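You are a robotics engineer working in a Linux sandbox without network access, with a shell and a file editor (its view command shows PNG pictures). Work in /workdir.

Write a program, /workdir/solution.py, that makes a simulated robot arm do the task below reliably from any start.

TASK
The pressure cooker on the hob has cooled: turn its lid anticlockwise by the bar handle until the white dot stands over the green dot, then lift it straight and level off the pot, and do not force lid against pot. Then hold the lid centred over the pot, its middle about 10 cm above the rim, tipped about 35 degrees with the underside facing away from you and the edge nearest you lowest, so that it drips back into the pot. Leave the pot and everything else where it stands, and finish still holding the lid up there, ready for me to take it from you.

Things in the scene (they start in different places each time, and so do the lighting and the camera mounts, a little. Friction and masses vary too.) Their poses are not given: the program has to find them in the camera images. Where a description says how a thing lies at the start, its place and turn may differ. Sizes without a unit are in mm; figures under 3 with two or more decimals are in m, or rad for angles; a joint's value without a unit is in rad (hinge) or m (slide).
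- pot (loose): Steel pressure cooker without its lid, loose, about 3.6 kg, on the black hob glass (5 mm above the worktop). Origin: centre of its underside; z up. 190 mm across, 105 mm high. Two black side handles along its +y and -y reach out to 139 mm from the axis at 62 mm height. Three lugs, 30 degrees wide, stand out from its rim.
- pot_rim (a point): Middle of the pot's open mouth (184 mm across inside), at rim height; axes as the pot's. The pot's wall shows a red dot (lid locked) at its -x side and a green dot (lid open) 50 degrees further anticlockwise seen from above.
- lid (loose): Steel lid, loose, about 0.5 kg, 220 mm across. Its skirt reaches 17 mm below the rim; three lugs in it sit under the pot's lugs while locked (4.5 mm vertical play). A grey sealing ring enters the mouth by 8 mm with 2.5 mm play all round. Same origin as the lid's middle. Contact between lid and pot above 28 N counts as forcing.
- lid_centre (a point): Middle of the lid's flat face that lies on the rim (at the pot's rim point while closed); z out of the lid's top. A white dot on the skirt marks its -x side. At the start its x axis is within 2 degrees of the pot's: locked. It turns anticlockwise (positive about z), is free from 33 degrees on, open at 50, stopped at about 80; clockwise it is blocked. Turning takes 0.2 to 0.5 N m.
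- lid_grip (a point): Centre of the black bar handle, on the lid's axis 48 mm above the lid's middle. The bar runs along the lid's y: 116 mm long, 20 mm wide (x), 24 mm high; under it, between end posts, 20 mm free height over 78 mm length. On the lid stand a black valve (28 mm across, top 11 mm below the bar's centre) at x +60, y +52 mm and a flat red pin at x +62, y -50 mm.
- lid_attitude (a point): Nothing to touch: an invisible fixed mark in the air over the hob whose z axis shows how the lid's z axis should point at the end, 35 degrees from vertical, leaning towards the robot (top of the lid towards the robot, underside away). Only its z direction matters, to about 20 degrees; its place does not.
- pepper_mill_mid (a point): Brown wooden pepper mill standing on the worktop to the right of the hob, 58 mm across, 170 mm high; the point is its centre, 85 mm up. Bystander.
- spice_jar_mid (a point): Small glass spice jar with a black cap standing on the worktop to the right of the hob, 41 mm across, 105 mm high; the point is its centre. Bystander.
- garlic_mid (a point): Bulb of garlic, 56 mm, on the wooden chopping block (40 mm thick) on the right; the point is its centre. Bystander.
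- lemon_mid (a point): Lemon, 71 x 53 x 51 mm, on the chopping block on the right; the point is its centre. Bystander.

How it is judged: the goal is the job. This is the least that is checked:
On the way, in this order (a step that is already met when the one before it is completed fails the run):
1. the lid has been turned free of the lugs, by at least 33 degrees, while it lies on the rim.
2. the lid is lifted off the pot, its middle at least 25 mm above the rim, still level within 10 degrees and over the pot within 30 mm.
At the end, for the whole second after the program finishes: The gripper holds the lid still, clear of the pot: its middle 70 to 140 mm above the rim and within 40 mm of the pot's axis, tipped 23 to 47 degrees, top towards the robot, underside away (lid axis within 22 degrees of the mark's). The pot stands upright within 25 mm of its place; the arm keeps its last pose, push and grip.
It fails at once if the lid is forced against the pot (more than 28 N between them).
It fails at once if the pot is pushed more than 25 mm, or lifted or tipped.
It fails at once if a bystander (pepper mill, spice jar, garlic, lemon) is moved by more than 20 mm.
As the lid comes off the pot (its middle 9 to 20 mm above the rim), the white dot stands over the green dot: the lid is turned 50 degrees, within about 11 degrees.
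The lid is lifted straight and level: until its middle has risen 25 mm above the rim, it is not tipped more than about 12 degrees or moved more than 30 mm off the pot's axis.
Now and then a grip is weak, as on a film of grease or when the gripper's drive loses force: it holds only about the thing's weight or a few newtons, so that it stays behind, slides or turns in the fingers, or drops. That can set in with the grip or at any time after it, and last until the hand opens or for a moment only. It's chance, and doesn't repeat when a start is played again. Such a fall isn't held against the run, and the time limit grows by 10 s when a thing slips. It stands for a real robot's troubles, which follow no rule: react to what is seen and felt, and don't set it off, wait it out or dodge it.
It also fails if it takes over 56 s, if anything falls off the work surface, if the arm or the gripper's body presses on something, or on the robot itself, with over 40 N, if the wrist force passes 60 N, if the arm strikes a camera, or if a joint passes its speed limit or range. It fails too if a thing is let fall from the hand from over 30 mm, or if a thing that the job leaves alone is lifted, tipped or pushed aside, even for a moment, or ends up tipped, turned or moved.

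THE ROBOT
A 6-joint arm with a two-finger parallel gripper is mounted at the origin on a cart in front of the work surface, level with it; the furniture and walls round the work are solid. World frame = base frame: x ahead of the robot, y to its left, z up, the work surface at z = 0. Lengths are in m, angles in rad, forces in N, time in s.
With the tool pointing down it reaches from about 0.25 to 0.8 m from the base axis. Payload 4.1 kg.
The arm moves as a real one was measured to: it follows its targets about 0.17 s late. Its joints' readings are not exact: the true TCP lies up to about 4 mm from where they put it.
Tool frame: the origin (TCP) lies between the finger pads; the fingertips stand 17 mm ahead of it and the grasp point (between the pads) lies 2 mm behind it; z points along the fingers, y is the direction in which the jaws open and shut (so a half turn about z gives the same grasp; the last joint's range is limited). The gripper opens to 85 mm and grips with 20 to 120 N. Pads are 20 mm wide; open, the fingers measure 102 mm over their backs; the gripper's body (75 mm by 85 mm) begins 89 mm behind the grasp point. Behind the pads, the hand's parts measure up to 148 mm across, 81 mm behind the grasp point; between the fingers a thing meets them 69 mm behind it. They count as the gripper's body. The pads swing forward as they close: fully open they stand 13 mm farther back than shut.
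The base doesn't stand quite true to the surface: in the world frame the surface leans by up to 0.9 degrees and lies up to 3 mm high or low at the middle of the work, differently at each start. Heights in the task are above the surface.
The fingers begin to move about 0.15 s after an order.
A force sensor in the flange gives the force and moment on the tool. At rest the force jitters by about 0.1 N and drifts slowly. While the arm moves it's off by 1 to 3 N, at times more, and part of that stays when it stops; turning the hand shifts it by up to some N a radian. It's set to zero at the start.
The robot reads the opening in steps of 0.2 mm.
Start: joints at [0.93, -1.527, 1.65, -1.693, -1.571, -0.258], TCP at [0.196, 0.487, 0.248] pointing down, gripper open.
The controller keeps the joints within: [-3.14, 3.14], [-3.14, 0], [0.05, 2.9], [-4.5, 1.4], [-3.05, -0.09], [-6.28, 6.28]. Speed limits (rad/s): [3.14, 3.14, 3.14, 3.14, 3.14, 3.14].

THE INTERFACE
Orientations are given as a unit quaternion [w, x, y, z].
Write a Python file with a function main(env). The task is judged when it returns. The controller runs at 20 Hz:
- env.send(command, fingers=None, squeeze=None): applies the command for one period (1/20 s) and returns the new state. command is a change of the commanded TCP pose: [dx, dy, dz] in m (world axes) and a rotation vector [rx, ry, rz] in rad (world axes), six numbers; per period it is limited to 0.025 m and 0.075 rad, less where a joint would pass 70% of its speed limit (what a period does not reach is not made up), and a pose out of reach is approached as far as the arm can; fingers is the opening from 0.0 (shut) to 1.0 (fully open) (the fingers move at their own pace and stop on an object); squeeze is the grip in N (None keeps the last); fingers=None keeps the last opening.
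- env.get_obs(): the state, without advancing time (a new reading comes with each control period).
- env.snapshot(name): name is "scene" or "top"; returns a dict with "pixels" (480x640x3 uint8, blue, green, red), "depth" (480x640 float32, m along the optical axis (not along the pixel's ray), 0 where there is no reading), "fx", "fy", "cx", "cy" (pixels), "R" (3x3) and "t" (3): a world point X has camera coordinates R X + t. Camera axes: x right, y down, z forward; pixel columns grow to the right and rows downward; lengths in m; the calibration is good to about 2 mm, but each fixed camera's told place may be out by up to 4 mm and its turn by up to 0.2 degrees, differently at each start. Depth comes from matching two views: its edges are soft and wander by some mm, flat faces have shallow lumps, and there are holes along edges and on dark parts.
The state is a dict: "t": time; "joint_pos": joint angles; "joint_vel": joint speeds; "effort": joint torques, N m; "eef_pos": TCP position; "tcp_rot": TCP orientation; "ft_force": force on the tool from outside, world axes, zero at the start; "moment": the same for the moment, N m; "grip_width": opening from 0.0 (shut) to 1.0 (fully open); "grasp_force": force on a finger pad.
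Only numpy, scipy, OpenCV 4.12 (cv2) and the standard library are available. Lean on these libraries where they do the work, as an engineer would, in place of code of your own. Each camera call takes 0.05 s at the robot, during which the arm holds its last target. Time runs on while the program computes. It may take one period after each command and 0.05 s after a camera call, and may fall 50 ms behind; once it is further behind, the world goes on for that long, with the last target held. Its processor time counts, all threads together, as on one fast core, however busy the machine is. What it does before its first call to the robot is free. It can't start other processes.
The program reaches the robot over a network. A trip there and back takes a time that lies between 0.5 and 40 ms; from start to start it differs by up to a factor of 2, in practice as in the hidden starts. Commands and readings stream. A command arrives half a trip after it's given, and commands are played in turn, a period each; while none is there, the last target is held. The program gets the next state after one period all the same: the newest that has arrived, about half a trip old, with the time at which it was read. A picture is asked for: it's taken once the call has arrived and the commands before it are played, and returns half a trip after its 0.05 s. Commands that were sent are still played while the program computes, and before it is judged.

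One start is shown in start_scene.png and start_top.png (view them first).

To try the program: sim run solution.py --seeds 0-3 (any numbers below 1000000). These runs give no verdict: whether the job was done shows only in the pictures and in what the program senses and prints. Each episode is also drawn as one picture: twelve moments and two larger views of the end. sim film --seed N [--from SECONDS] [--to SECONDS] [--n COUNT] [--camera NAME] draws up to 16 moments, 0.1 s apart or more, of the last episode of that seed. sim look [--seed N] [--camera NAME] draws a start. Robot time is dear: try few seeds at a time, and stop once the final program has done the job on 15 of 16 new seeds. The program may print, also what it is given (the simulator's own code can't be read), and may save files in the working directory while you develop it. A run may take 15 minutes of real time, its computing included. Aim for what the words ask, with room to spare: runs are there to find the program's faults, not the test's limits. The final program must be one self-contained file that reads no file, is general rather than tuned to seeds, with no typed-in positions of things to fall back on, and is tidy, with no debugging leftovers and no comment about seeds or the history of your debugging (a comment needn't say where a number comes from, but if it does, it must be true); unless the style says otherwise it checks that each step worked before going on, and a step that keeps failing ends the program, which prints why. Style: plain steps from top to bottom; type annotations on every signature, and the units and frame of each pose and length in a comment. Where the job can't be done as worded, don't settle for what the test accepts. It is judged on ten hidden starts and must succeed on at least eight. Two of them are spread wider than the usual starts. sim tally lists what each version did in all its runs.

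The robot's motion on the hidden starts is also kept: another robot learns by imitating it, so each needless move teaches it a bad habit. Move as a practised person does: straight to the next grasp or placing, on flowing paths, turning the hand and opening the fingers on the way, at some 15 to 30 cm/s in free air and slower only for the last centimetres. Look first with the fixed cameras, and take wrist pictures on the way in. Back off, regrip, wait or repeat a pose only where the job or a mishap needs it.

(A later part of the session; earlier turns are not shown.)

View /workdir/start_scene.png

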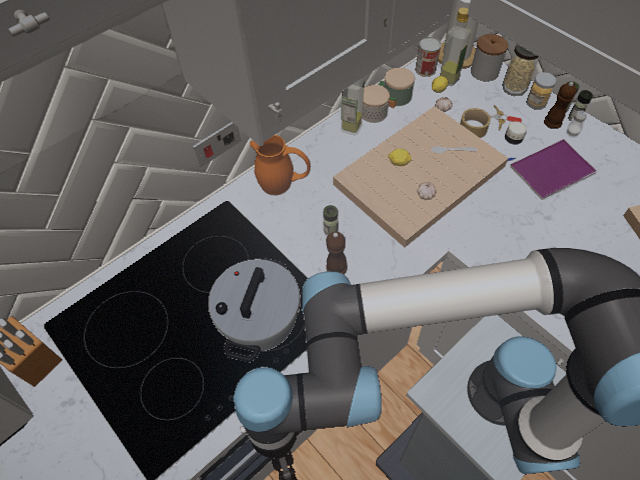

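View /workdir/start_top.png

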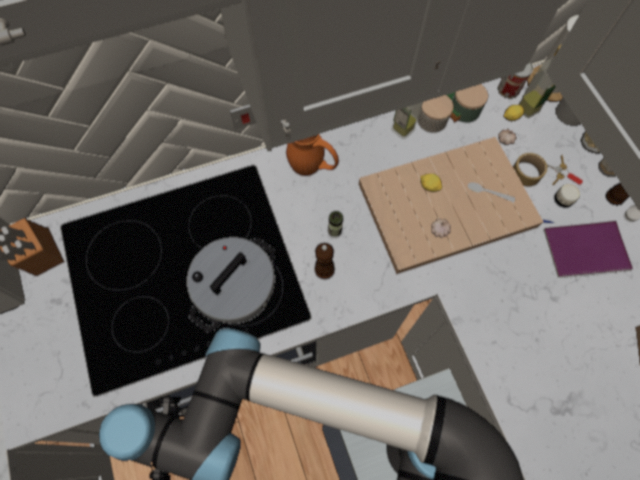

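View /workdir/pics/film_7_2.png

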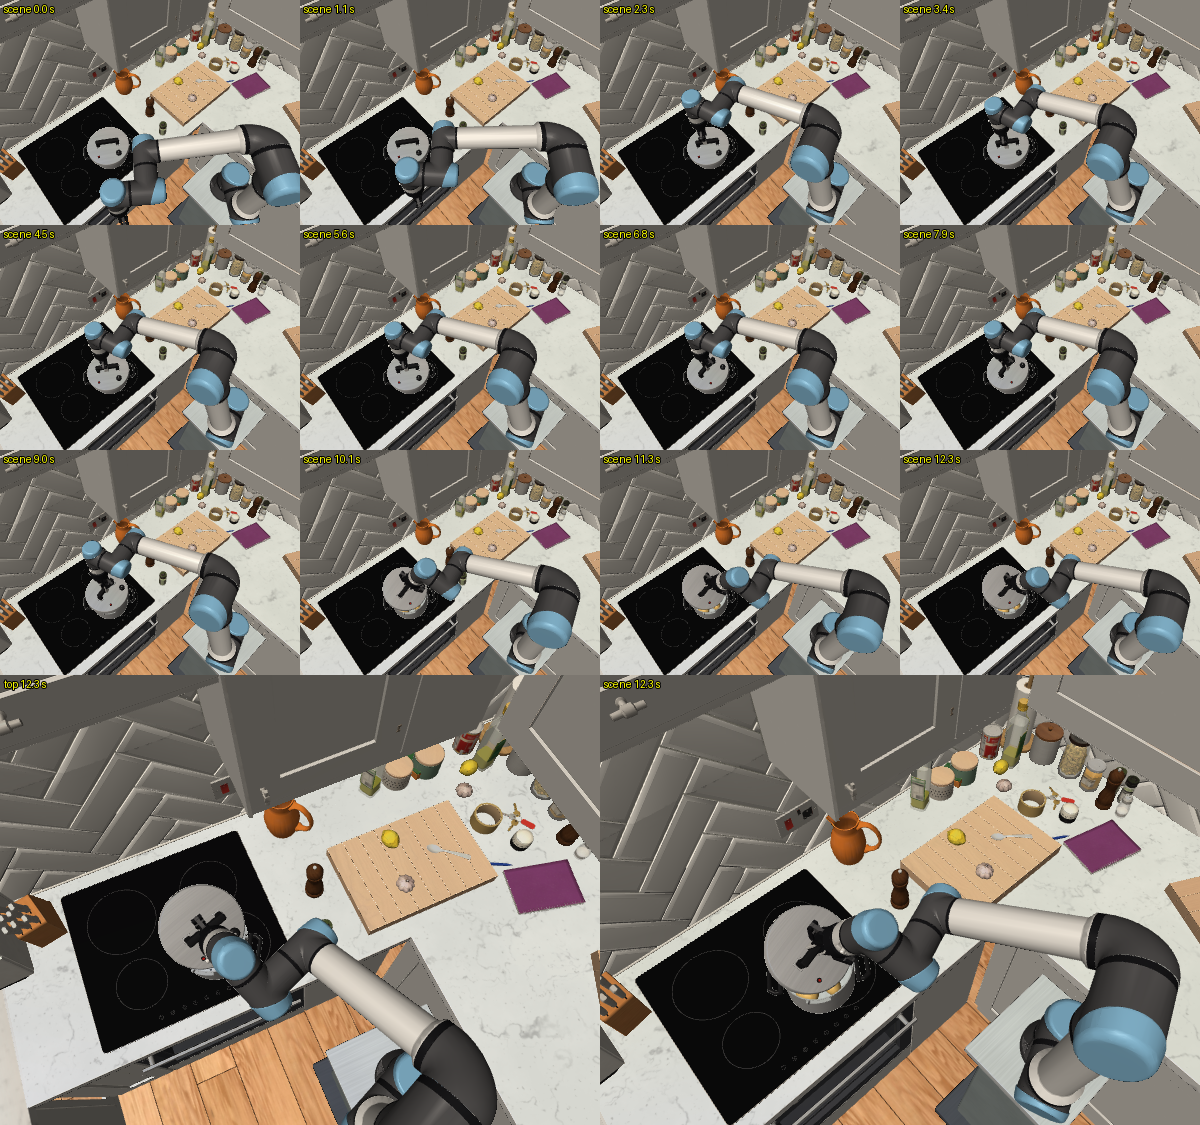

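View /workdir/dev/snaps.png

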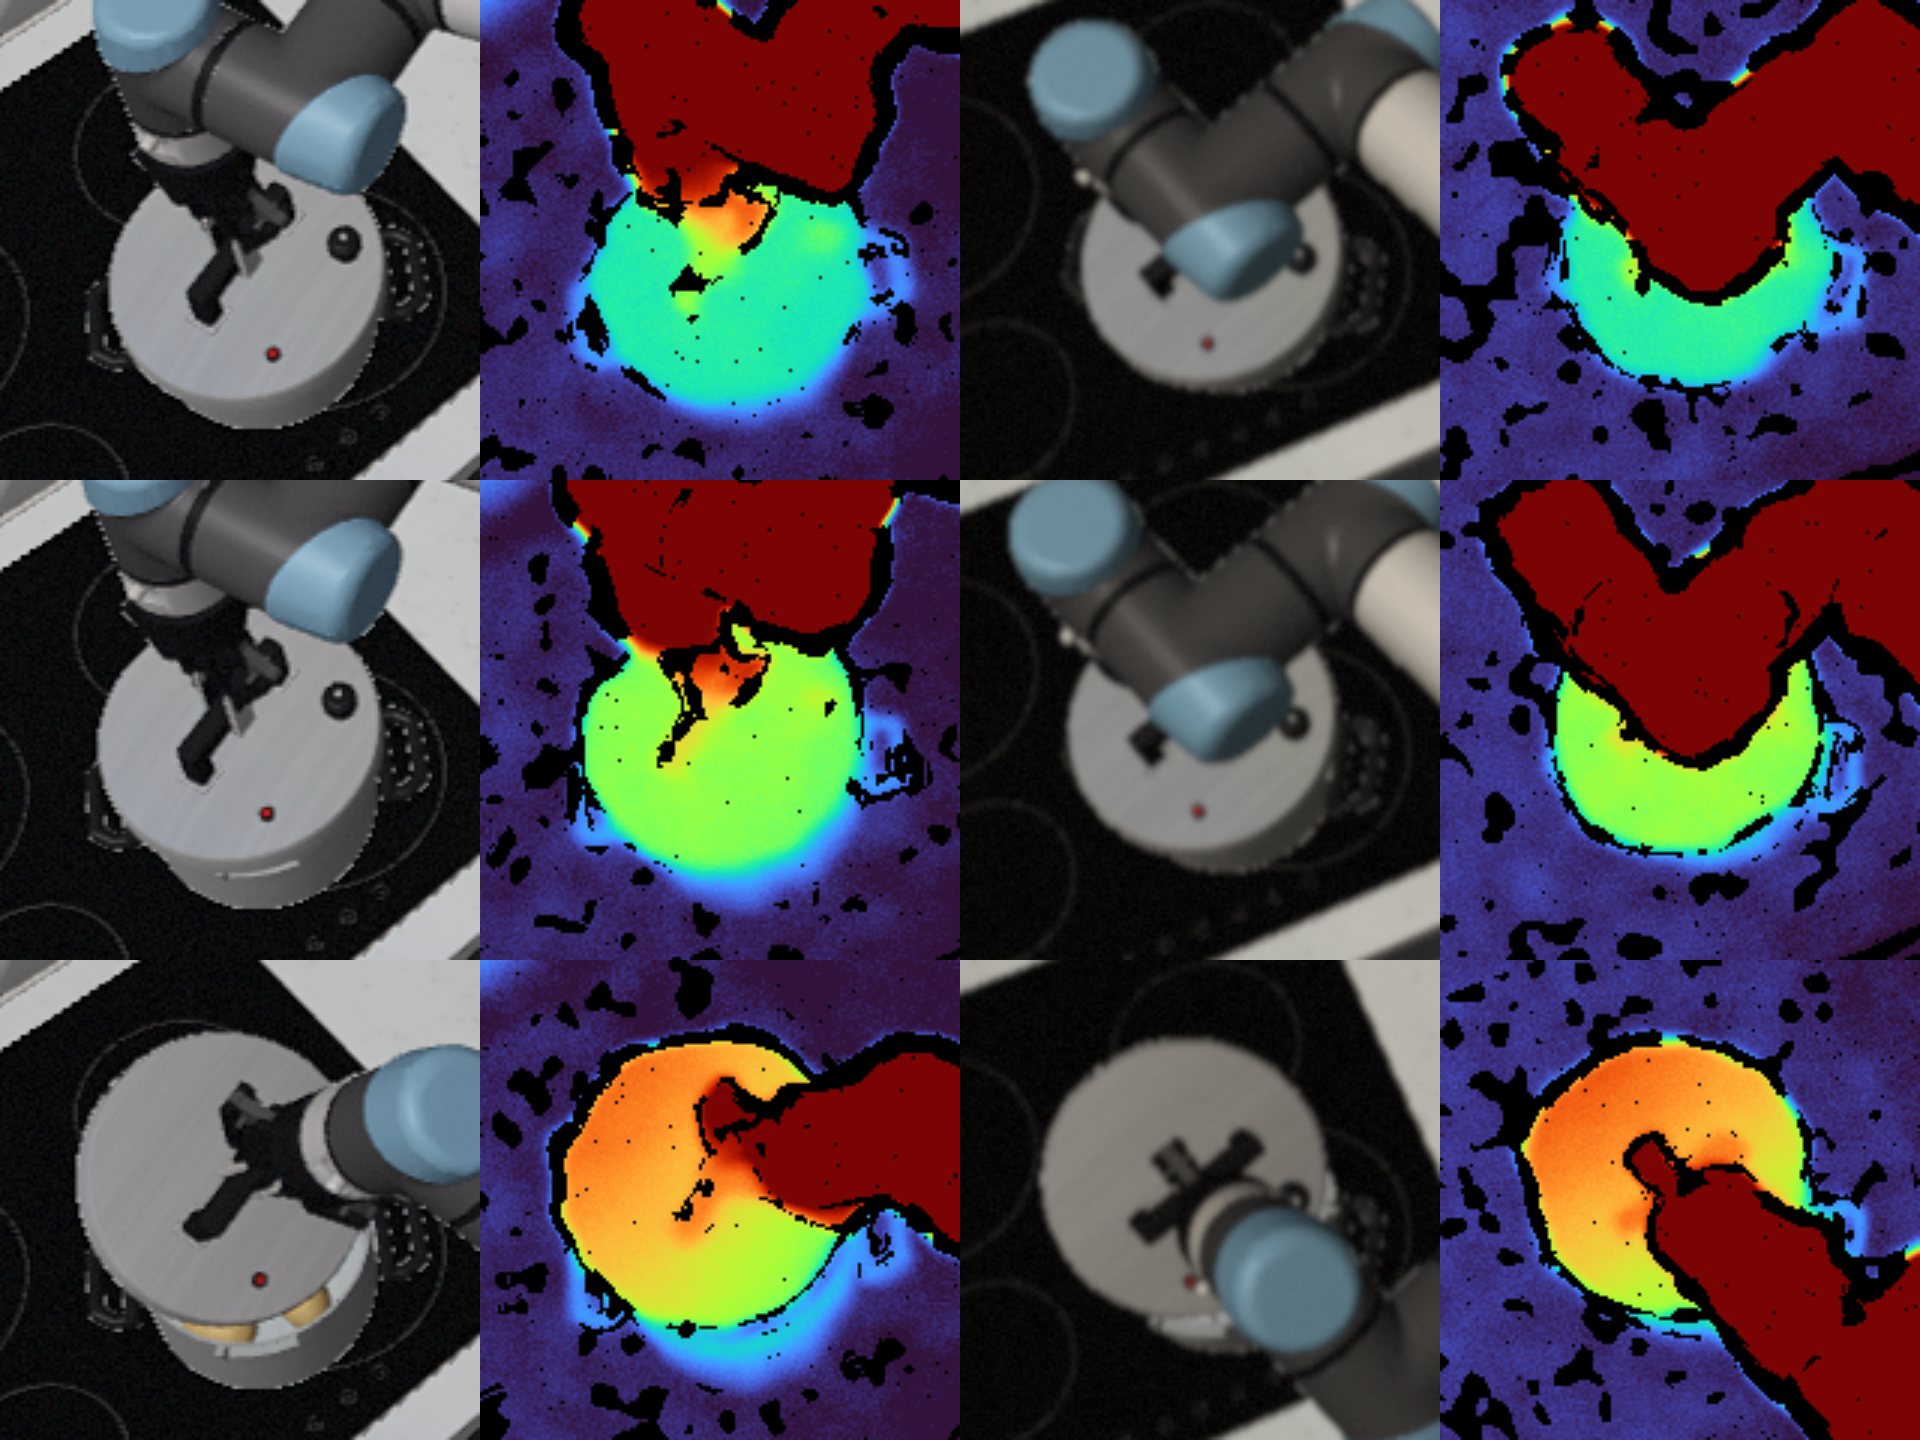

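```bash
cd /workdir; cat > dev/dome.py <<'E'
exec(open('dev/exp1.py').read())
A=[]
for f in sorted(glob.glob('data/cap*')):
  D=pickle.load(open(f,'rb'))
  for cam in('scene','top'):
    s=D[cam];x=find(s);W=cloud(s);Q=(W-[x[0],x[1],.11]).reshape(-1,3)@Rot.from_rotvec([0,0,x[2]]).as_matrix()
    r=np.hypot(Q[:,0],Q[:,1]);ok=(Q[:,0]<-.03)&(abs(Q[:,2]-.012)<.02)
    A.append([np.median(Q[ok&(abs(r-a)<.005),2])*1e3 for a in np.arange(.04,.111,.01)])
A=np.array(A);print(A.round(1));print(A.mean(0).round(1))
E
python3 dev/dome.py
```

```text
[[19.3 13.4  9.6  7.3  6.6  4.5  1.5 -4.2]
 [10.4  6.7  4.6  0.3 -1.2 -3.4 -4.5 -5.3]
 [15.9 16.5 15.9 13.9 12.1 11.   6.3  0.5]
 [18.1 15.8 13.4 11.3  9.2  7.   3.4 -1.6]
 [ 9.4  9.6  8.2  6.5  5.5  4.7  3.1 -1.4]
 [20.5 19.5 19.1 17.6 16.9 15.8 10.6  0.9]
 [25.8 21.6 18.4 16.8 13.8 11.9  5.8 -2.9]
 [24.5 22.5 22.4 20.9 20.  19.  14.7  0.5]
 [22.2 17.8 16.1 15.6 15.3 14.6  9.6 -0. ]
 [16.9 16.1 15.7 15.5 15.4 14.6  9.1 -1.5]
 [15.2 16.1 16.5 15.9 14.9 14.8 12.8  5.9]
 [12.6 13.1 12.7 11.5  9.6  7.8  4.7  0.4]]
[17.6 15.7 14.4 12.8 11.5 10.2  6.4 -0.7]
```

```bash
cd /workdir; cat > solution.py <<'E'
"""Unlock a pressure cooker's lid, lift it off and hold it tipped over the pot.

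Units: m, rad, N and s. Frames:
  world  the robot's base: x ahead, y left, z up.
  lid    origin in the middle of the face that lies on the rim, z out of the top, y along the bar.
  tool   origin at the TCP, z along the fingers, y along the jaws' travel.
"""
from dataclasses import dataclass
from itertools import product
from typing import Any, Optional

import cv2
import numpy as np
from scipy.optimize import least_squares
from scipy.spatial.transform import Rotation

UP = np.array([0.0, 0.0, 1.0])  # world
CAMERAS = ("scene", "top")

# The cooker
RIM_HEIGHT = 0.110    # m above the worktop
LID_RADIUS = 0.110    # m
DOME_HEIGHT = 0.0175  # m, lid z of the top face on the axis
DOME_FALL = 0.9       # 1/m; the top face drops by this times the radius squared
GRIP_HEIGHT = 0.046   # m, lid z of the TCP when the pads are centred on the bar

# The job
OPEN_ANGLE = np.radians(50)  # rad about world z, from locked to the green dot
TIP_ANGLE = np.radians(35)   # rad from world z
HOLD_HEIGHT = 0.100          # m, world z of the lid's middle above the rim at the end
CLEAR_HEIGHT = 0.040         # m, world z above the rim up to which the lid rises straight
ATTEMPTS = 4

# The robot
PERIOD = 0.05         # s
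JAW_TRAVEL = 0.085    # m between the fully open pads
JAWS_READY = 0.046    # m between the pads on the way to the bar
SOFT_SQUEEZE = 20.0   # N
FIRM_SQUEEZE = 60.0   # N
FORCE_NOISE = 2.0     # N that the hand does not give way to
COMPLIANCE = 0.0006   # m/s of giving way per N
FORCE_LIMIT = 20.0    # N at which a move is broken off


class Mishap(Exception):
    """A step did not work; the message says how."""


@dataclass
class Pose:
    pos: np.ndarray  # m, in the parent frame (world unless said otherwise)
    rot: Rotation    # own axes to the parent frame's

    def __mul__(self, other: "Pose") -> "Pose":
        return Pose(self.place(other.pos), self.rot * other.rot)

    def inverse(self) -> "Pose":
        return Pose(-self.rot.inv().apply(self.pos), self.rot.inv())

    def place(self, points: np.ndarray) -> np.ndarray:
        """Take points (m) from the own frame to the parent frame."""
        return self.rot.apply(points) + self.pos

    def axis(self) -> np.ndarray:
        return self.rot.apply(UP)


# ---------------------------------------------------------------- geometry

def norm(vector: np.ndarray) -> float:
    return float(np.linalg.norm(vector))


def angle_between(a: np.ndarray, b: np.ndarray) -> float:
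    return float(np.arctan2(norm(np.cross(a, b)), a @ b))


def swing(a: np.ndarray, b: np.ndarray) -> Rotation:
    """The smallest rotation that takes direction a to direction b."""
    return Rotation.align_vectors([b], [a])[0]


def spin(angle: float) -> Rotation:
    """A rotation about z (rad)."""
    return Rotation.from_rotvec(angle * UP)


def bar_turn(start: Rotation, end: Rotation) -> float:
    """The smallest turn (rad about z) that lays the bar of one lid attitude along another's."""
    x_axis = (start.inv() * end).apply([1.0, 0.0, 0.0])
    return float((np.arctan2(x_axis[1], x_axis[0]) + np.pi / 2) % np.pi - np.pi / 2)


def blend(start: Rotation, end: Rotation, share: float) -> Rotation:
    return Rotation.from_rotvec(share * (end * start.inv()).as_rotvec()) * start


def ease(share: float) -> float:
    """Minimum-jerk progress from 0 to 1."""
    u = float(np.clip(share, 0.0, 1.0))
    return u ** 3 * (10 - 15 * u + 6 * u * u)


def ticks(duration: float) -> np.ndarray:
    """The ends (s) of the control periods that cover a duration."""
    return PERIOD * np.arange(1, np.ceil(duration / PERIOD) + 1)


def box(x: tuple, y: tuple, z: tuple) -> np.ndarray:
    return np.array(list(product(x, y, z)))


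def ring(x: float, y: float, z: float, radius: float, count: int) -> np.ndarray:
    a = np.linspace(0, 2 * np.pi, count, endpoint=False)
    return np.column_stack([x + radius * np.cos(a), y + radius * np.sin(a), np.full(count, z)])


# Corners of the lid's black parts (m, lid frame): the bar, its two posts and the valve.
BLACK_PARTS = (
    box((-0.0095, 0.0095), (-0.057, 0.057), (0.037, 0.059)),
    box((-0.009, 0.009), (0.040, 0.057), (0.016, 0.037)),
    box((-0.009, 0.009), (-0.057, -0.040), (0.016, 0.037)),
    np.vstack([ring(0.060, 0.052, z, 0.013, 10) for z in (0.020, 0.031)]),
)


# ---------------------------------------------------------------- the arm

class Arm:
    """Streams TCP poses. Poses given to it and read from it are in the world as the cameras see it."""

    def __init__(self, env: Any) -> None:
        self.env = env
        self.state = env.get_obs()
        self.shift = np.zeros(3)  # m, world: how far the hand has given way to forces
        self.bias = np.zeros(3)   # N, world: the force sensor's reading at the last tare
        self.target = self.pose()
        self.sent = self.target
        self.readings = [self.state["ft_force"]]

    def pose(self) -> Pose:
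        return Pose(self.state["eef_pos"] - self.shift,
                    Rotation.from_quat(self.state["tcp_rot"], scalar_first=True))

    def opening(self) -> float:
        """The gap between the pads (m)."""
        return self.state["grip_width"] * JAW_TRAVEL

    def force(self) -> np.ndarray:
        """The force on the hand since the last tare (N, world)."""
        return self.state["ft_force"] - self.bias

    def tare(self) -> None:
        self.bias = np.mean(self.readings[-4:], axis=0)

    def step(self, target: Pose, opening: Optional[float] = None, squeeze: Optional[float] = None) -> None:
        """Command a TCP pose, and optionally a gap (m) and a grip (N), for one period."""
        command = Pose(target.pos + self.shift, target.rot)
        change = np.r_[command.pos - self.sent.pos, (command.rot * self.sent.rot.inv()).as_rotvec()]
        self.state = self.env.send(change, None if opening is None else opening / JAW_TRAVEL, squeeze)
        self.target, self.sent = target, command
        self.readings.append(self.state["ft_force"])

    def give_way(self, axes: tuple = (1, 1, 1)) -> None:
        """Drift along the force on the hand, in the chosen world axes."""
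        force = self.force() * axes
        excess = norm(force) - FORCE_NOISE
        if excess > 0:
            self.shift = self.shift + force / norm(force) * excess * COMPLIANCE * PERIOD

    def halt(self) -> None:
        """Stop where the hand is now, short of the target that it trails."""
        here = self.pose()
        start = self.target
        for share in (0.25, 0.5, 0.75, 1.0):
            gone = min(1.0, 2 * share)
            self.step(Pose(start.pos + gone * (here.pos - start.pos), blend(start.rot, here.rot, share)))

    def move(self, goal: Pose) -> None:
        """Go straight to a TCP pose through free air."""
        start = self.target
        duration = travel_time(start, goal)
        for t in ticks(duration):
            share = ease(t / duration)
            self.step(Pose(start.pos + share * (goal.pos - start.pos), blend(start.rot, goal.rot, share)))
            self.check_force("moving")

    def check_force(self, doing: str, limit: float = FORCE_LIMIT) -> None:
        force = norm(self.force())
        if force > limit:
            self.halt()
            raise Mishap(f"{force:.0f} N on the hand while {doing}")

    def on_bar(self) -> bool:
        """Whether the pads stand a bar's width apart."""
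        return 0.012 < self.opening() < 0.0225

    def grips_firmly(self) -> bool:
        return self.on_bar() and self.state["grasp_force"] > FIRM_SQUEEZE / 2

    def check_grip(self, doing: str) -> None:
        if not self.grips_firmly():
            raise Mishap(f"grip failed while {doing}: {self.state['grasp_force']:.0f} N, "
                         f"{1000 * self.opening():.0f} mm")


def travel_time(start: Pose, goal: Pose) -> float:
    """The time (s) for an eased move at 0.2 m/s and 0.7 rad/s on average."""
    return max(0.6, norm(goal.pos - start.pos) / 0.2, (goal.rot * start.rot.inv()).magnitude() / 0.7)


# ---------------------------------------------------------------- seeing the lid

class View:
    """One picture as world points, with the pixels that the hand covers marked."""

    def __init__(self, arm: Arm, camera: str) -> None:
        before = arm.pose()
        shot = arm.env.snapshot(camera)
        arm.state = arm.env.get_obs()
        after = arm.pose()
        self.hand = Pose((before.pos + after.pos) / 2, after.rot)  # TCP when the picture was taken
        self.camera = camera
        self.shot = shot
        self.eye = -shot["R"].T @ shot["t"]  # m, world
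        self.brightness = np.maximum.reduce(cv2.split(shot["pixels"]))
        self.depth = shot["depth"]
        reach = arm.opening() / 2 + 0.018  # m, tool y of the fingers' backs
        self.covered = np.zeros(self.depth.shape, bool)
        for part in (box((-0.014, 0.014), (-reach, reach), (-0.045, 0.020)),
                     box((-0.022, 0.022), (-0.070, 0.070), (-0.100, -0.040)),
                     box((-0.042, 0.042), (-0.046, 0.046), (-0.200, -0.085))):
            self.covered |= self.silhouette(self.hand.place(part))
        self.covered = grow(self.covered, 2)

    def project(self, points: np.ndarray) -> np.ndarray:
        """World points (m) to pixels (column, row)."""
        shot = self.shot
        local = points @ shot["R"].T + shot["t"]
        return local[:, :2] / local[:, 2:] * [shot["fx"], shot["fy"]] + [shot["cx"], shot["cy"]]

    def silhouette(self, corners: np.ndarray) -> np.ndarray:
        """The pixel mask of a convex body given by its corners (m, world)."""
        mask = np.zeros(self.depth.shape, np.uint8)
        cv2.fillConvexPoly(mask, cv2.convexHull(np.rint(self.project(corners)).astype(np.int32)), 1)
        return mask > 0

    def points(self, mask: np.ndarray) -> np.ndarray:
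        """The world points (m) of the masked pixels, row by row."""
        shot = self.shot
        v, u = np.nonzero(mask)
        rays = np.column_stack([(u - shot["cx"]) / shot["fx"], (v - shot["cy"]) / shot["fy"], np.ones(len(u))])
        return self.eye + (rays * self.depth[v, u, None]) @ shot["R"]

    def cloud(self, region: np.ndarray, stride: int) -> np.ndarray:
        """A thinned set of the world points (m) in a pixel region, without the hand."""
        thinned = np.zeros_like(region)
        thinned[::stride, ::stride] = True
        return self.points(region & thinned & (self.depth > 0) & ~self.covered)


def grow(mask: np.ndarray, pixels: int) -> np.ndarray:
    return cv2.dilate(mask.astype(np.uint8), np.ones((2 * pixels + 1,) * 2, np.uint8)) > 0


def disc_in_plane(points: np.ndarray, eye: np.ndarray, plane: Pose, extent: float, tolerance: float) -> np.ndarray:
    """The centre (m, world) of the lid-sized disc in a plane that best fits the points.

    Points within the tolerance (m) of the plane vote for a place, and points seen through it vote
    against. The search spans the extent (m) each way from the plane's origin.
    """
    cell = 0.006  # m
    local, origin = plane.inverse().place(points), plane.inverse().place(eye)
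    local = local[local[:, 2] < tolerance]
    votes = np.where(local[:, 2] > -2 * tolerance, 1.0, -1.0)
    crossing = origin[:2] + (local[:, :2] - origin[:2]) * origin[2] / (origin[2] - local[:, 2:])
    edges = np.arange(-extent, extent, cell)
    total = np.histogram2d(*crossing.T, bins=edges, weights=votes)[0]
    count = np.histogram2d(*crossing.T, bins=edges)[0]
    size = 2 * round(LID_RADIUS / cell) + 1
    disc = cv2.getStructuringElement(cv2.MORPH_ELLIPSE, (size, size)).astype(float)
    score = cv2.filter2D(total / np.maximum(count, 1), -1, disc, borderType=cv2.BORDER_CONSTANT)
    if score.max() < 0.2 * disc.sum():
        raise Mishap("no lid in sight")
    best = np.argwhere(score > 0.98 * score.max()).mean(axis=0)
    return plane.place(np.r_[edges[0] + (best + 0.5) * cell, 0.0])


def fit_dome(points: np.ndarray, lid: Pose) -> Pose:
    """Correct a lid pose's height and tilt so that its domed top runs through the points (m, world)."""
    for tolerance in (0.015, 0.006, 0.004):  # m
        x, y, z = lid.inverse().place(points).T
        radius = np.hypot(x, y)
        error = z - (DOME_HEIGHT - DOME_FALL * radius ** 2)
        on_top = (radius > 0.035) & (radius < 0.092) & (np.abs(error) < tolerance)
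        if on_top.sum() < 80:
            raise Mishap("too little of the lid in sight")
        terms = np.column_stack([x, y, np.ones(len(x))])[on_top]
        slope_x, slope_y, rise = np.linalg.lstsq(terms, error[on_top], rcond=None)[0]
        lid = lid * Pose(rise * UP, Rotation.from_rotvec([slope_y, -slope_x, 0.0]))
    return lid


def closed_disc(view: View) -> Pose:
    """Search the whole reach for the lid lying level on the pot. Its turn about z is left open."""
    points = view.cloud(np.ones(view.depth.shape, bool), 2)
    top = DOME_HEIGHT - DOME_FALL * LID_RADIUS ** 2 / 2  # m, mean lid z of the top face
    plane = Pose((RIM_HEIGHT + top) * UP, Rotation.identity())
    centre = disc_in_plane(points, view.eye, plane, 0.9, 0.018)
    return fit_dome(points, Pose(centre - top * UP, plane.rot))


def loose_disc(view: View, rim: np.ndarray) -> Pose:
    """Find the lid, tilted or not, around the pot's rim point (m, world). Its turn about z is left open."""
    points = view.cloud(view.silhouette(rim + box((-0.2, 0.2), (-0.2, 0.2), (-0.1, 0.2))), 2)
    offset = points - rim
    near = points[(np.linalg.norm(offset[:, :2], axis=1) < 0.18) & (offset[:, 2] > -0.08) & (offset[:, 2] < 0.2)]
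    if len(near) < 200:
        raise Mishap("no lid in sight")
    a, b, c = near[np.random.default_rng(0).integers(len(near), size=(3, 250))]
    normals = np.cross(b - a, c - a)
    normals *= np.sign(normals[:, 2:]) / (np.linalg.norm(normals, axis=1, keepdims=True) + 1e-12)
    inliers = np.abs(near @ normals.T - (a * normals).sum(axis=1)) < 0.005
    best = np.argmax(inliers.sum(axis=0) * (normals[:, 2] > 0.5))
    plane = Pose(near[inliers[:, best]].mean(axis=0), swing(UP, normals[best]))
    centre = disc_in_plane(points, view.eye, plane, 0.24, 0.008)
    return fit_dome(near, Pose(centre - 0.012 * plane.axis(), plane.rot))


def fit_handle(view: View, disc: Pose) -> Pose:
    """Complete a lid pose: slide and turn it in its plane until its black parts match the picture."""
    face = view.silhouette(disc.place(ring(0.0, 0.0, 0.010, 0.098, 32)))
    in_front = grow(face, 8) & (view.depth > 0)
    in_front[in_front] = disc.inverse().place(view.points(in_front))[:, 2] > 0.085
    v, u = np.nonzero(face & ~view.covered & ~grow(in_front, 5))
    if len(u) < 1000:
        raise Mishap("too little of the lid in sight")
    pixels = np.column_stack([u, v]).astype(float)
    brightness = view.brightness[v, u].astype(float)
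    black, steel = np.percentile(brightness, [2, 50])
    darkness = np.clip((steel - brightness) / max(steel - black, 20.0), 0.0, 1.0)

    def placed(guess: np.ndarray) -> Pose:
        return disc * Pose(np.array([guess[0], guess[1], 0.0]), spin(guess[2]))

    def mismatch(guess: np.ndarray) -> np.ndarray:
        lid = placed(guess)
        distance = np.full(len(pixels), np.inf)  # pixels outside the nearest part
        for part in BLACK_PARTS:
            corners = view.project(lid.place(part))
            hull = corners[cv2.convexHull(corners.astype(np.float32), returnPoints=False)[:, 0]]
            sides = np.roll(hull, -1, axis=0) - hull
            outward = sides[:, ::-1] * [1, -1] / np.linalg.norm(sides, axis=1, keepdims=True)
            distance = np.minimum(distance, (outward @ pixels.T - (outward * hull).sum(axis=1)[:, None]).max(axis=0))
        return 0.5 - 0.5 * np.tanh(distance) - darkness

    guesses = [np.array([0.0, 0.0, yaw]) for yaw in np.radians(np.arange(0, 360, 12))]
    guess = min(guesses, key=lambda g: norm(mismatch(g)))
    fit = least_squares(mismatch, guess, x_scale=[0.001, 0.001, 0.02], ftol=1e-3, max_nfev=25)
    if (darkness > 0.5).sum() < 100 or 2 * fit.cost > 0.35 * (darkness ** 2).sum():
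        raise Mishap("the lid's handle is not to be made out")
    return placed(fit.x)


def mean_lid(lids: list[Pose]) -> Pose:
    """Average the cameras' lid poses; a half turn about the lid's axis makes no difference."""
    first = lids[0].rot
    turn = np.mean([bar_turn(first, lid.rot) for lid in lids])
    axis = np.mean([lid.axis() for lid in lids], axis=0)
    return Pose(np.mean([lid.pos for lid in lids], axis=0), swing(first.apply(UP), axis) * first * spin(turn))


class Eyes:
    """Finds the closed lid on creation, and later measures the lid against that first sight."""

    def __init__(self, arm: Arm) -> None:
        self.arm = arm
        views = [View(arm, camera) for camera in CAMERAS]
        self.depth_scale = dict.fromkeys(CAMERAS, 1.0)
        self.offset = dict.fromkeys(CAMERAS, np.zeros(3))  # m, world: from a camera's reading to the agreed one

        discs = {}
        for view in views:
            try:
                discs[view] = closed_disc(view)
            except Mishap as mishap:
                print(f"{view.camera} camera: {mishap}")
        if not discs:
            raise Mishap("neither camera finds the lid")

        # The rim's known height is a little more trustworthy than the depth pictures.
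        height = 0.7 * RIM_HEIGHT + 0.3 * np.mean([disc.pos[2] for disc in discs.values()])  # m, world z
        lids = {}
        for view, disc in discs.items():
            scale = (view.eye[2] - height) / (view.eye[2] - disc.pos[2])
            self.depth_scale[view.camera] = scale
            try:
                lids[view.camera] = fit_handle(view, Pose(view.eye + scale * (disc.pos - view.eye), spin(0.0)))
            except Mishap as mishap:
                print(f"{view.camera} camera: {mishap}")
        if not lids:
            raise Mishap("neither camera finds the lid's handle")

        self.closed = mean_lid(list(lids.values()))  # the locked lid; its origin is the pot's rim point
        for camera, lid in lids.items():
            self.offset[camera] = self.closed.pos - lid.pos

    def measure(self, camera: str, with_handle: bool) -> tuple[Pose, Pose]:
        """The lid's pose, and the TCP's at the same moment. Without the handle, the lid's turn is left open."""
        view = View(self.arm, camera)
        view.depth = view.depth * self.depth_scale[camera]
        lid = loose_disc(view, self.closed.pos)
        if with_handle:
            lid = fit_handle(view, lid)
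        return Pose(lid.pos + self.offset[camera], lid.rot), view.hand

    def find(self, with_handle: bool) -> tuple[Pose, Pose]:
        """Measure with the scene camera, whose view the arm blocks less, or else with the top camera."""
        try:
            return self.measure("scene", with_handle)
        except Mishap:
            return self.measure("top", with_handle)


# ---------------------------------------------------------------- the steps

def choose_grasp(arm: Arm, lid: Pose) -> Pose:
    """The TCP's pose in the lid frame: of the two ways across the bar, the one nearer the hand's."""
    across = Rotation.from_matrix([[0, 1, 0], [1, 0, 0], [0, 0, -1]])
    rot = min((across, spin(np.pi) * across), key=lambda r: (lid.rot * r * arm.target.rot.inv()).magnitude())
    return Pose(GRIP_HEIGHT * UP, rot)


def reach(arm: Arm, lid: Pose, grasp: Pose) -> None:
    """Swing over the bar and curve down round it, turning the hand and setting the jaws on the way."""
    goal = lid * grasp
    offset = lid.rot.inv().apply(arm.target.pos - goal.pos)  # m, lid frame
    hover = 0.050  # m, lid z above the grasp at which the fingertips clear the bar
    if norm(offset[:2]) > 0.010 and offset[2] < hover:
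        arm.move(Pose(arm.target.pos + (hover - offset[2]) * lid.axis(), arm.target.rot))
        offset[2] = hover

    start = arm.target
    across_time = travel_time(start, goal)
    down_time = 0.5 + 9.0 * abs(offset[2])
    down_from = max(0.0, across_time - 0.5 * down_time)
    arm.tare()
    for t in ticks(down_from + max(down_time, across_time - down_from)):
        across, down = ease(t / across_time), ease((t - down_from) / down_time)
        remaining = offset * (1 - np.array([across, across, down]))
        arm.step(Pose(goal.pos + lid.rot.apply(remaining), blend(start.rot, goal.rot, across)),
                 JAWS_READY, SOFT_SQUEEZE)
        arm.check_force("reaching for the bar", 12.0)


def grip(arm: Arm) -> None:
    """Close gently while the hand centres itself on the bar by feel, then squeeze."""
    arm.tare()
    opening = JAWS_READY
    for _ in ticks(4.0):
        if norm(arm.force()) < 6.0:
            opening -= 0.030 * PERIOD
        arm.give_way()
        arm.step(arm.target, opening)
        if opening < 0.016:
            break
    for _ in ticks(1.0):
        arm.give_way()
        arm.step(arm.target, 0.0, FIRM_SQUEEZE)
        if arm.grips_firmly() and norm(arm.force()) < 6.0:
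            break
    arm.check_grip("closing on the bar")


def turn(arm: Arm, lid: Pose, grasp: Pose, angle: float) -> Pose:
    """Turn the lid about its axis (rad), letting the pot guide the hand. Returns the lid's new pose."""
    duration = 0.5 + 1.2 * abs(angle)
    t = 0.0
    for _ in ticks(duration + 3.0):
        t += PERIOD * np.clip((14.0 - norm(arm.force())) / 7.0, 0.0, 1.0)  # slower as the lid binds
        turned = Pose(lid.pos, lid.rot * spin(angle * ease(t / duration)))
        arm.give_way()
        arm.step(turned * grasp)
        arm.check_force("turning the lid")
        arm.check_grip("turning the lid")
        if t >= duration:
            return turned
    raise Mishap("the lid does not turn")


def check_in_hand(eyes: Eyes, grasp: Pose, doing: str) -> Pose:
    """Look whether the lid still sits in the hand as it was gripped. Returns the lid's pose as seen."""
    seen, hand = eyes.find(with_handle=False)
    held = hand * grasp.inverse()
    slide = held.inverse().place(seen.pos)  # m, lid frame
    tilt = angle_between(held.axis(), seen.axis())
    if abs(slide[2]) > 0.008 or norm(slide[:2]) > 0.020 or tilt > np.radians(6):
        raise Mishap(f"the lid slipped while {doing}: {1000 * norm(slide):.0f} mm, {np.degrees(tilt):.0f} degrees")
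    return seen


def drip_axis(rim: np.ndarray) -> np.ndarray:
    """The lid's z axis at the end (world), for a pot with this rim point (m, world).

    It leans towards the robot: midway between straight back and the line from the pot to the base.
    """
    bearing = np.arctan2(rim[1], rim[0]) / 2
    return np.cos(TIP_ANGLE) * UP - np.sin(TIP_ANGLE) * np.array([np.cos(bearing), np.sin(bearing), 0.0])


def lift_and_tip(arm: Arm, eyes: Eyes, lid: Pose, grasp: Pose) -> None:
    """Raise the lid straight until it is clear of the pot, and tip it during the rest of the rise."""
    rim = eyes.closed.pos
    goal = Pose(rim + HOLD_HEIGHT * UP, swing(lid.axis(), drip_axis(rim)) * lid.rot)
    rise_time = 1.2 + 10.0 * abs(goal.pos[2] - lid.pos[2])
    tip_time = max(1.5, travel_time(lid, goal))
    clear_at = next(t for t in ticks(rise_time) if t > 0.44 * rise_time and
                    lid.pos[2] + ease(t / rise_time) * (goal.pos[2] - lid.pos[2]) > rim[2] + CLEAR_HEIGHT)
    looked = False
    for t in ticks(max(rise_time, clear_at + tip_time) + 0.15):
        rise, tip = ease(t / rise_time), ease((t - clear_at) / tip_time)
        if t < clear_at:
            arm.give_way((1, 1, 0))
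        arm.step(Pose(lid.pos + (goal.pos - lid.pos) * [tip, tip, rise], blend(lid.rot, goal.rot, tip)) * grasp)
        arm.check_force("lifting the lid")
        arm.check_grip("lifting the lid")
        if t >= clear_at and not looked:
            check_in_hand(eyes, grasp, "coming off the pot")
            looked = True


def confirm(arm: Arm, eyes: Eyes, grasp: Pose) -> None:
    """Check by sight and feel that the lid is held as asked, and print how it is held."""
    seen = check_in_hand(eyes, grasp, "being tipped")
    arm.check_grip("holding the lid")
    offset = 1000 * (seen.pos - eyes.closed.pos)  # mm, world
    print(f"Holding the lid {offset[2]:.0f} mm above the rim and {norm(offset[:2]):.0f} mm off the pot's axis, "
          f"tipped {np.degrees(angle_between(seen.axis(), UP)):.0f} degrees.")


def put_back(arm: Arm, eyes: Eyes) -> None:
    """Lower a badly held lid level onto the pot, until it touches."""
    rim = eyes.closed.pos
    lid, hand = eyes.find(with_handle=False)
    grasp = lid.inverse() * hand
    height = lid.pos[2] - rim[2]  # m
    if height < 0.008 or norm(grasp.pos) > 0.100 or not arm.on_bar():
        return
    height = min(height, 0.025)
    level = swing(lid.axis(), UP) * lid.rot
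    start, above = arm.target, Pose(rim + height * UP, level) * grasp
    duration = travel_time(start, above) + 0.4
    for t in ticks(duration):
        if not arm.on_bar():
            return
        align, lower = ease(t / (duration - 0.3)), ease(t / duration)
        arm.step(Pose(start.pos + (above.pos - start.pos) * [align, align, lower], blend(start.rot, above.rot, align)))
        arm.check_force("putting the lid back", 10.0)
    arm.tare()
    speed = 0.015  # m/s
    for t in ticks(height / speed):
        if not arm.on_bar() or arm.force()[2] > 5.0:
            return
        arm.give_way((1, 1, 0))
        arm.step(Pose(above.pos - speed * t * UP, above.rot))


def recover(arm: Arm, eyes: Eyes) -> Pose:
    """After a mishap, get the lid onto the pot and out of the hand. Returns the pose in which it lies."""
    if arm.on_bar():
        try:
            put_back(arm, eyes)
        except Mishap as mishap:
            print(f"Putting the lid back: {mishap}")
            if arm.grips_firmly() and arm.pose().pos[2] > eyes.closed.pos[2] + GRIP_HEIGHT + 0.030:
                raise
    for _ in ticks(0.6):
        arm.step(arm.target, JAWS_READY, SOFT_SQUEEZE)
    arm.tare()
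    try:
        return eyes.find(with_handle=True)[0]
    except Mishap:
        # Stand the hand upright well above the pot, where it hides little, and look again.
        arm.move(Pose(eyes.closed.pos + 0.170 * UP, swing(arm.target.axis(), -UP) * arm.target.rot))
        return eyes.find(with_handle=True)[0]


def lies_on_rim(lid: Pose, rim: np.ndarray) -> bool:
    return norm(lid.pos - rim) < 0.025 and angle_between(lid.axis(), UP) < np.radians(8)


def open_cooker(arm: Arm) -> None:
    eyes = Eyes(arm)
    lid = eyes.closed
    unlocked = lid.rot * spin(OPEN_ANGLE)

    for attempt in range(1, ATTEMPTS + 1):
        try:
            grasp = choose_grasp(arm, lid)
            reach(arm, lid, grasp)
            grip(arm)
            angle = bar_turn(lid.rot, unlocked)
            if lies_on_rim(lid, eyes.closed.pos) and abs(angle) > np.radians(3):
                lid = turn(arm, lid, grasp, angle)
            lift_and_tip(arm, eyes, lid, grasp)
            confirm(arm, eyes, grasp)
            return
        except Mishap as mishap:
            print(f"Attempt {attempt}, at {arm.state['t']:.1f} s: {mishap}")

        lid = recover(arm, eyes)
        if norm(lid.pos - eyes.closed.pos) < 0.007 and angle_between(lid.axis(), UP) < np.radians(3):
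            lid = Pose(lid.pos, swing(lid.axis(), UP) * lid.rot)  # seated on the pot, so level
        if angle_between(lid.axis(), UP) > np.radians(50):
            raise Mishap("the lid lies too steeply to be gripped")
    raise Mishap(f"{ATTEMPTS} attempts failed")


def main(env: Any) -> None:
    try:
        open_cooker(Arm(env))
    except Mishap as mishap:
        print(f"Giving up: {mishap}")
E
cat > dev/off.py <<'E'
import sys,pickle,glob,time,numpy as np
sys.path.insert(0,'.');import solution as s
np.set_printoptions(precision=1,suppress=True)
class Env:
    def __init__(e,d): e.d=d
    def get_obs(e): return e.d['obs']
    def snapshot(e,n): return e.d[n]
def f(p): return (p.pos*1e3),'tilt %.1f'%np.degrees(s.angle_between(p.axis(),s.UP)),'yaw %.1f'%p.rot.as_euler('ZYX',True)[0]
if __name__=='__main__':
  for fn in sorted(glob.glob('data/cap*')):
    a=s.Arm(Env(pickle.load(open(fn,'rb'))));t=time.process_time();e=s.Eyes(a);print(*f(e.closed),e.offset['scene']*1e3,'%.2f'%(time.process_time()-t))
    for c in s.CAMERAS:print('    ',*f(e.measure(c,False)[0]),*f(e.measure(c,True)[0]))
  L,S=pickle.load(open('data/exp_0.pkl','rb'));a=s.Arm(Env(S['start']));e=s.Eyes(a);print(*f(e.closed))
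  for k in S:
    a.env.d=S[k];a.state=S[k]['obs'];print(k,(a.pose().place(np.array([0,0,.048])))*1e3)
    for c in s.CAMERAS:
      for h in(False,True):
        t=time.process_time()
        try:print('   ',c,h,*f(e.measure(c,h)[0]),'%.3f'%(time.process_time()-t))
        except s.Mishap as m:print('   ',c,h,m)
E
OMP_NUM_THREADS=1 OPENBLAS_NUM_THREADS=1 python3 dev/off.py
```

```text
[562.2 275.  107.7] tilt 0.0 yaw 139.5 [-2.4  1.   0. ] 0.08
     [553.7 276.1 107.6] tilt 1.9 yaw -0.0 [561.1 274.2 107.4] tilt 1.9 yaw 139.0
     [561.3 277.  106.5] tilt 0.6 yaw 0.0 [562.5 274.7 106.5] tilt 0.6 yaw 139.3
[554.1 302.4 109.9] tilt 0.0 yaw -96.1 [-0.9 -1.5  0. ] 0.07
     [545.9 305.7 110. ] tilt 2.2 yaw 0.0 [554.7 302.6 110.4] tilt 2.2 yaw -96.2
     [551.7 299.7 109.8] tilt 3.1 yaw 0.1 [555.5 303.3 110.1] tilt 3.1 yaw -96.1
[603.6 258.9 110.1] tilt 0.0 yaw -94.1 [ 4.2 -0.3  0. ] 0.08
     [595.8 263.5 110. ] tilt 1.7 yaw -0.0 [604.  258.3 110.3] tilt 1.7 yaw -94.1
     [600.3 257.6 110.2] tilt 1.6 yaw -0.0 [603.9 258.5 110.3] tilt 1.6 yaw -94.0
[542.5 331.7 111.6] tilt 0.0 yaw 147.2 [ 2.9 -2.8  0. ] 0.08
     [538.9 333.8 111.7] tilt 1.3 yaw 0.0 [543.4 331.9 111.8] tilt 1.3 yaw 147.5
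     [537.6 327.9 111.8] tilt 1.4 yaw -0.0 [543.4 332.1 112. ] tilt 1.4 yaw 147.4
[547.2 336.1 111. ] tilt 0.0 yaw 163.0 [-0.6 -0.4 -0. ] 0.08
     [541.2 339.  111.1] tilt 0.4 yaw -0.0 [547.3 335.8 111.2] tilt 0.4 yaw 163.1
     [544.5 334.4 111.2] tilt 1.1 yaw 0.0 [547.  336.8 111.2] tilt 1.1 yaw 163.2
[575.6 324.  110.1] tilt 0.0 yaw -27.8 [-0.7  1.5  0. ] 0.09
     [568.2 327.7 110.1] tilt 1.5 yaw 0.0 [575.1 323.4 110.1] tilt 1.5 yaw -28.1
     [568.7 319.9 109.9] tilt 1.4 yaw -0.0 [575.8 324.5 110.1] tilt 1.4 yaw -27.9
[542.5 331.7 111.6] tilt 0.0 yaw 147.2
start [196.1 487.  200.2]
    scene False [538.9 333.8 111.7] tilt 1.3 yaw 0.0 0.007
    scene True [543.4 331.9 111.8] tilt 1.3 yaw 147.5 0.026
    top False [537.6 327.9 111.8] tilt 1.4 yaw -0.0 0.006
    top True [543.4 332.1 112. ] tilt 1.4 yaw 147.4 0.027
turned [543.1 331.4 110.6]
    scene False [540.8 330.4 109.2] tilt 1.9 yaw -0.0 0.005
    scene True [545.5 333.5 109.4] tilt 1.9 yaw -162.2 0.024
    top False [543.5 328.1 112.9] tilt 2.0 yaw 0.0 0.005
    top True the lid's handle is not to be made out
lifted [542.9 331.4 150.1]
    scene False [540.8 331.5 150.3] tilt 1.6 yaw -0.0 0.006
    scene True [544.9 333.3 150.4] tilt 1.6 yaw -162.1 0.025
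    top False [543.7 326.  150.6] tilt 0.8 yaw -0.0 0.005
    top True the lid's handle is not to be made out
end [542.8 331.4 209.8]
    scene False [543.2 330.1 209.5] tilt 34.7 yaw -2.5 0.006
    scene True [542.3 333.4 209.6] tilt 34.7 yaw -165.0 0.024
    top False [544.7 331.5 210.6] tilt 34.9 yaw -3.2 0.006
    top True the lid's handle is not to be made out
```

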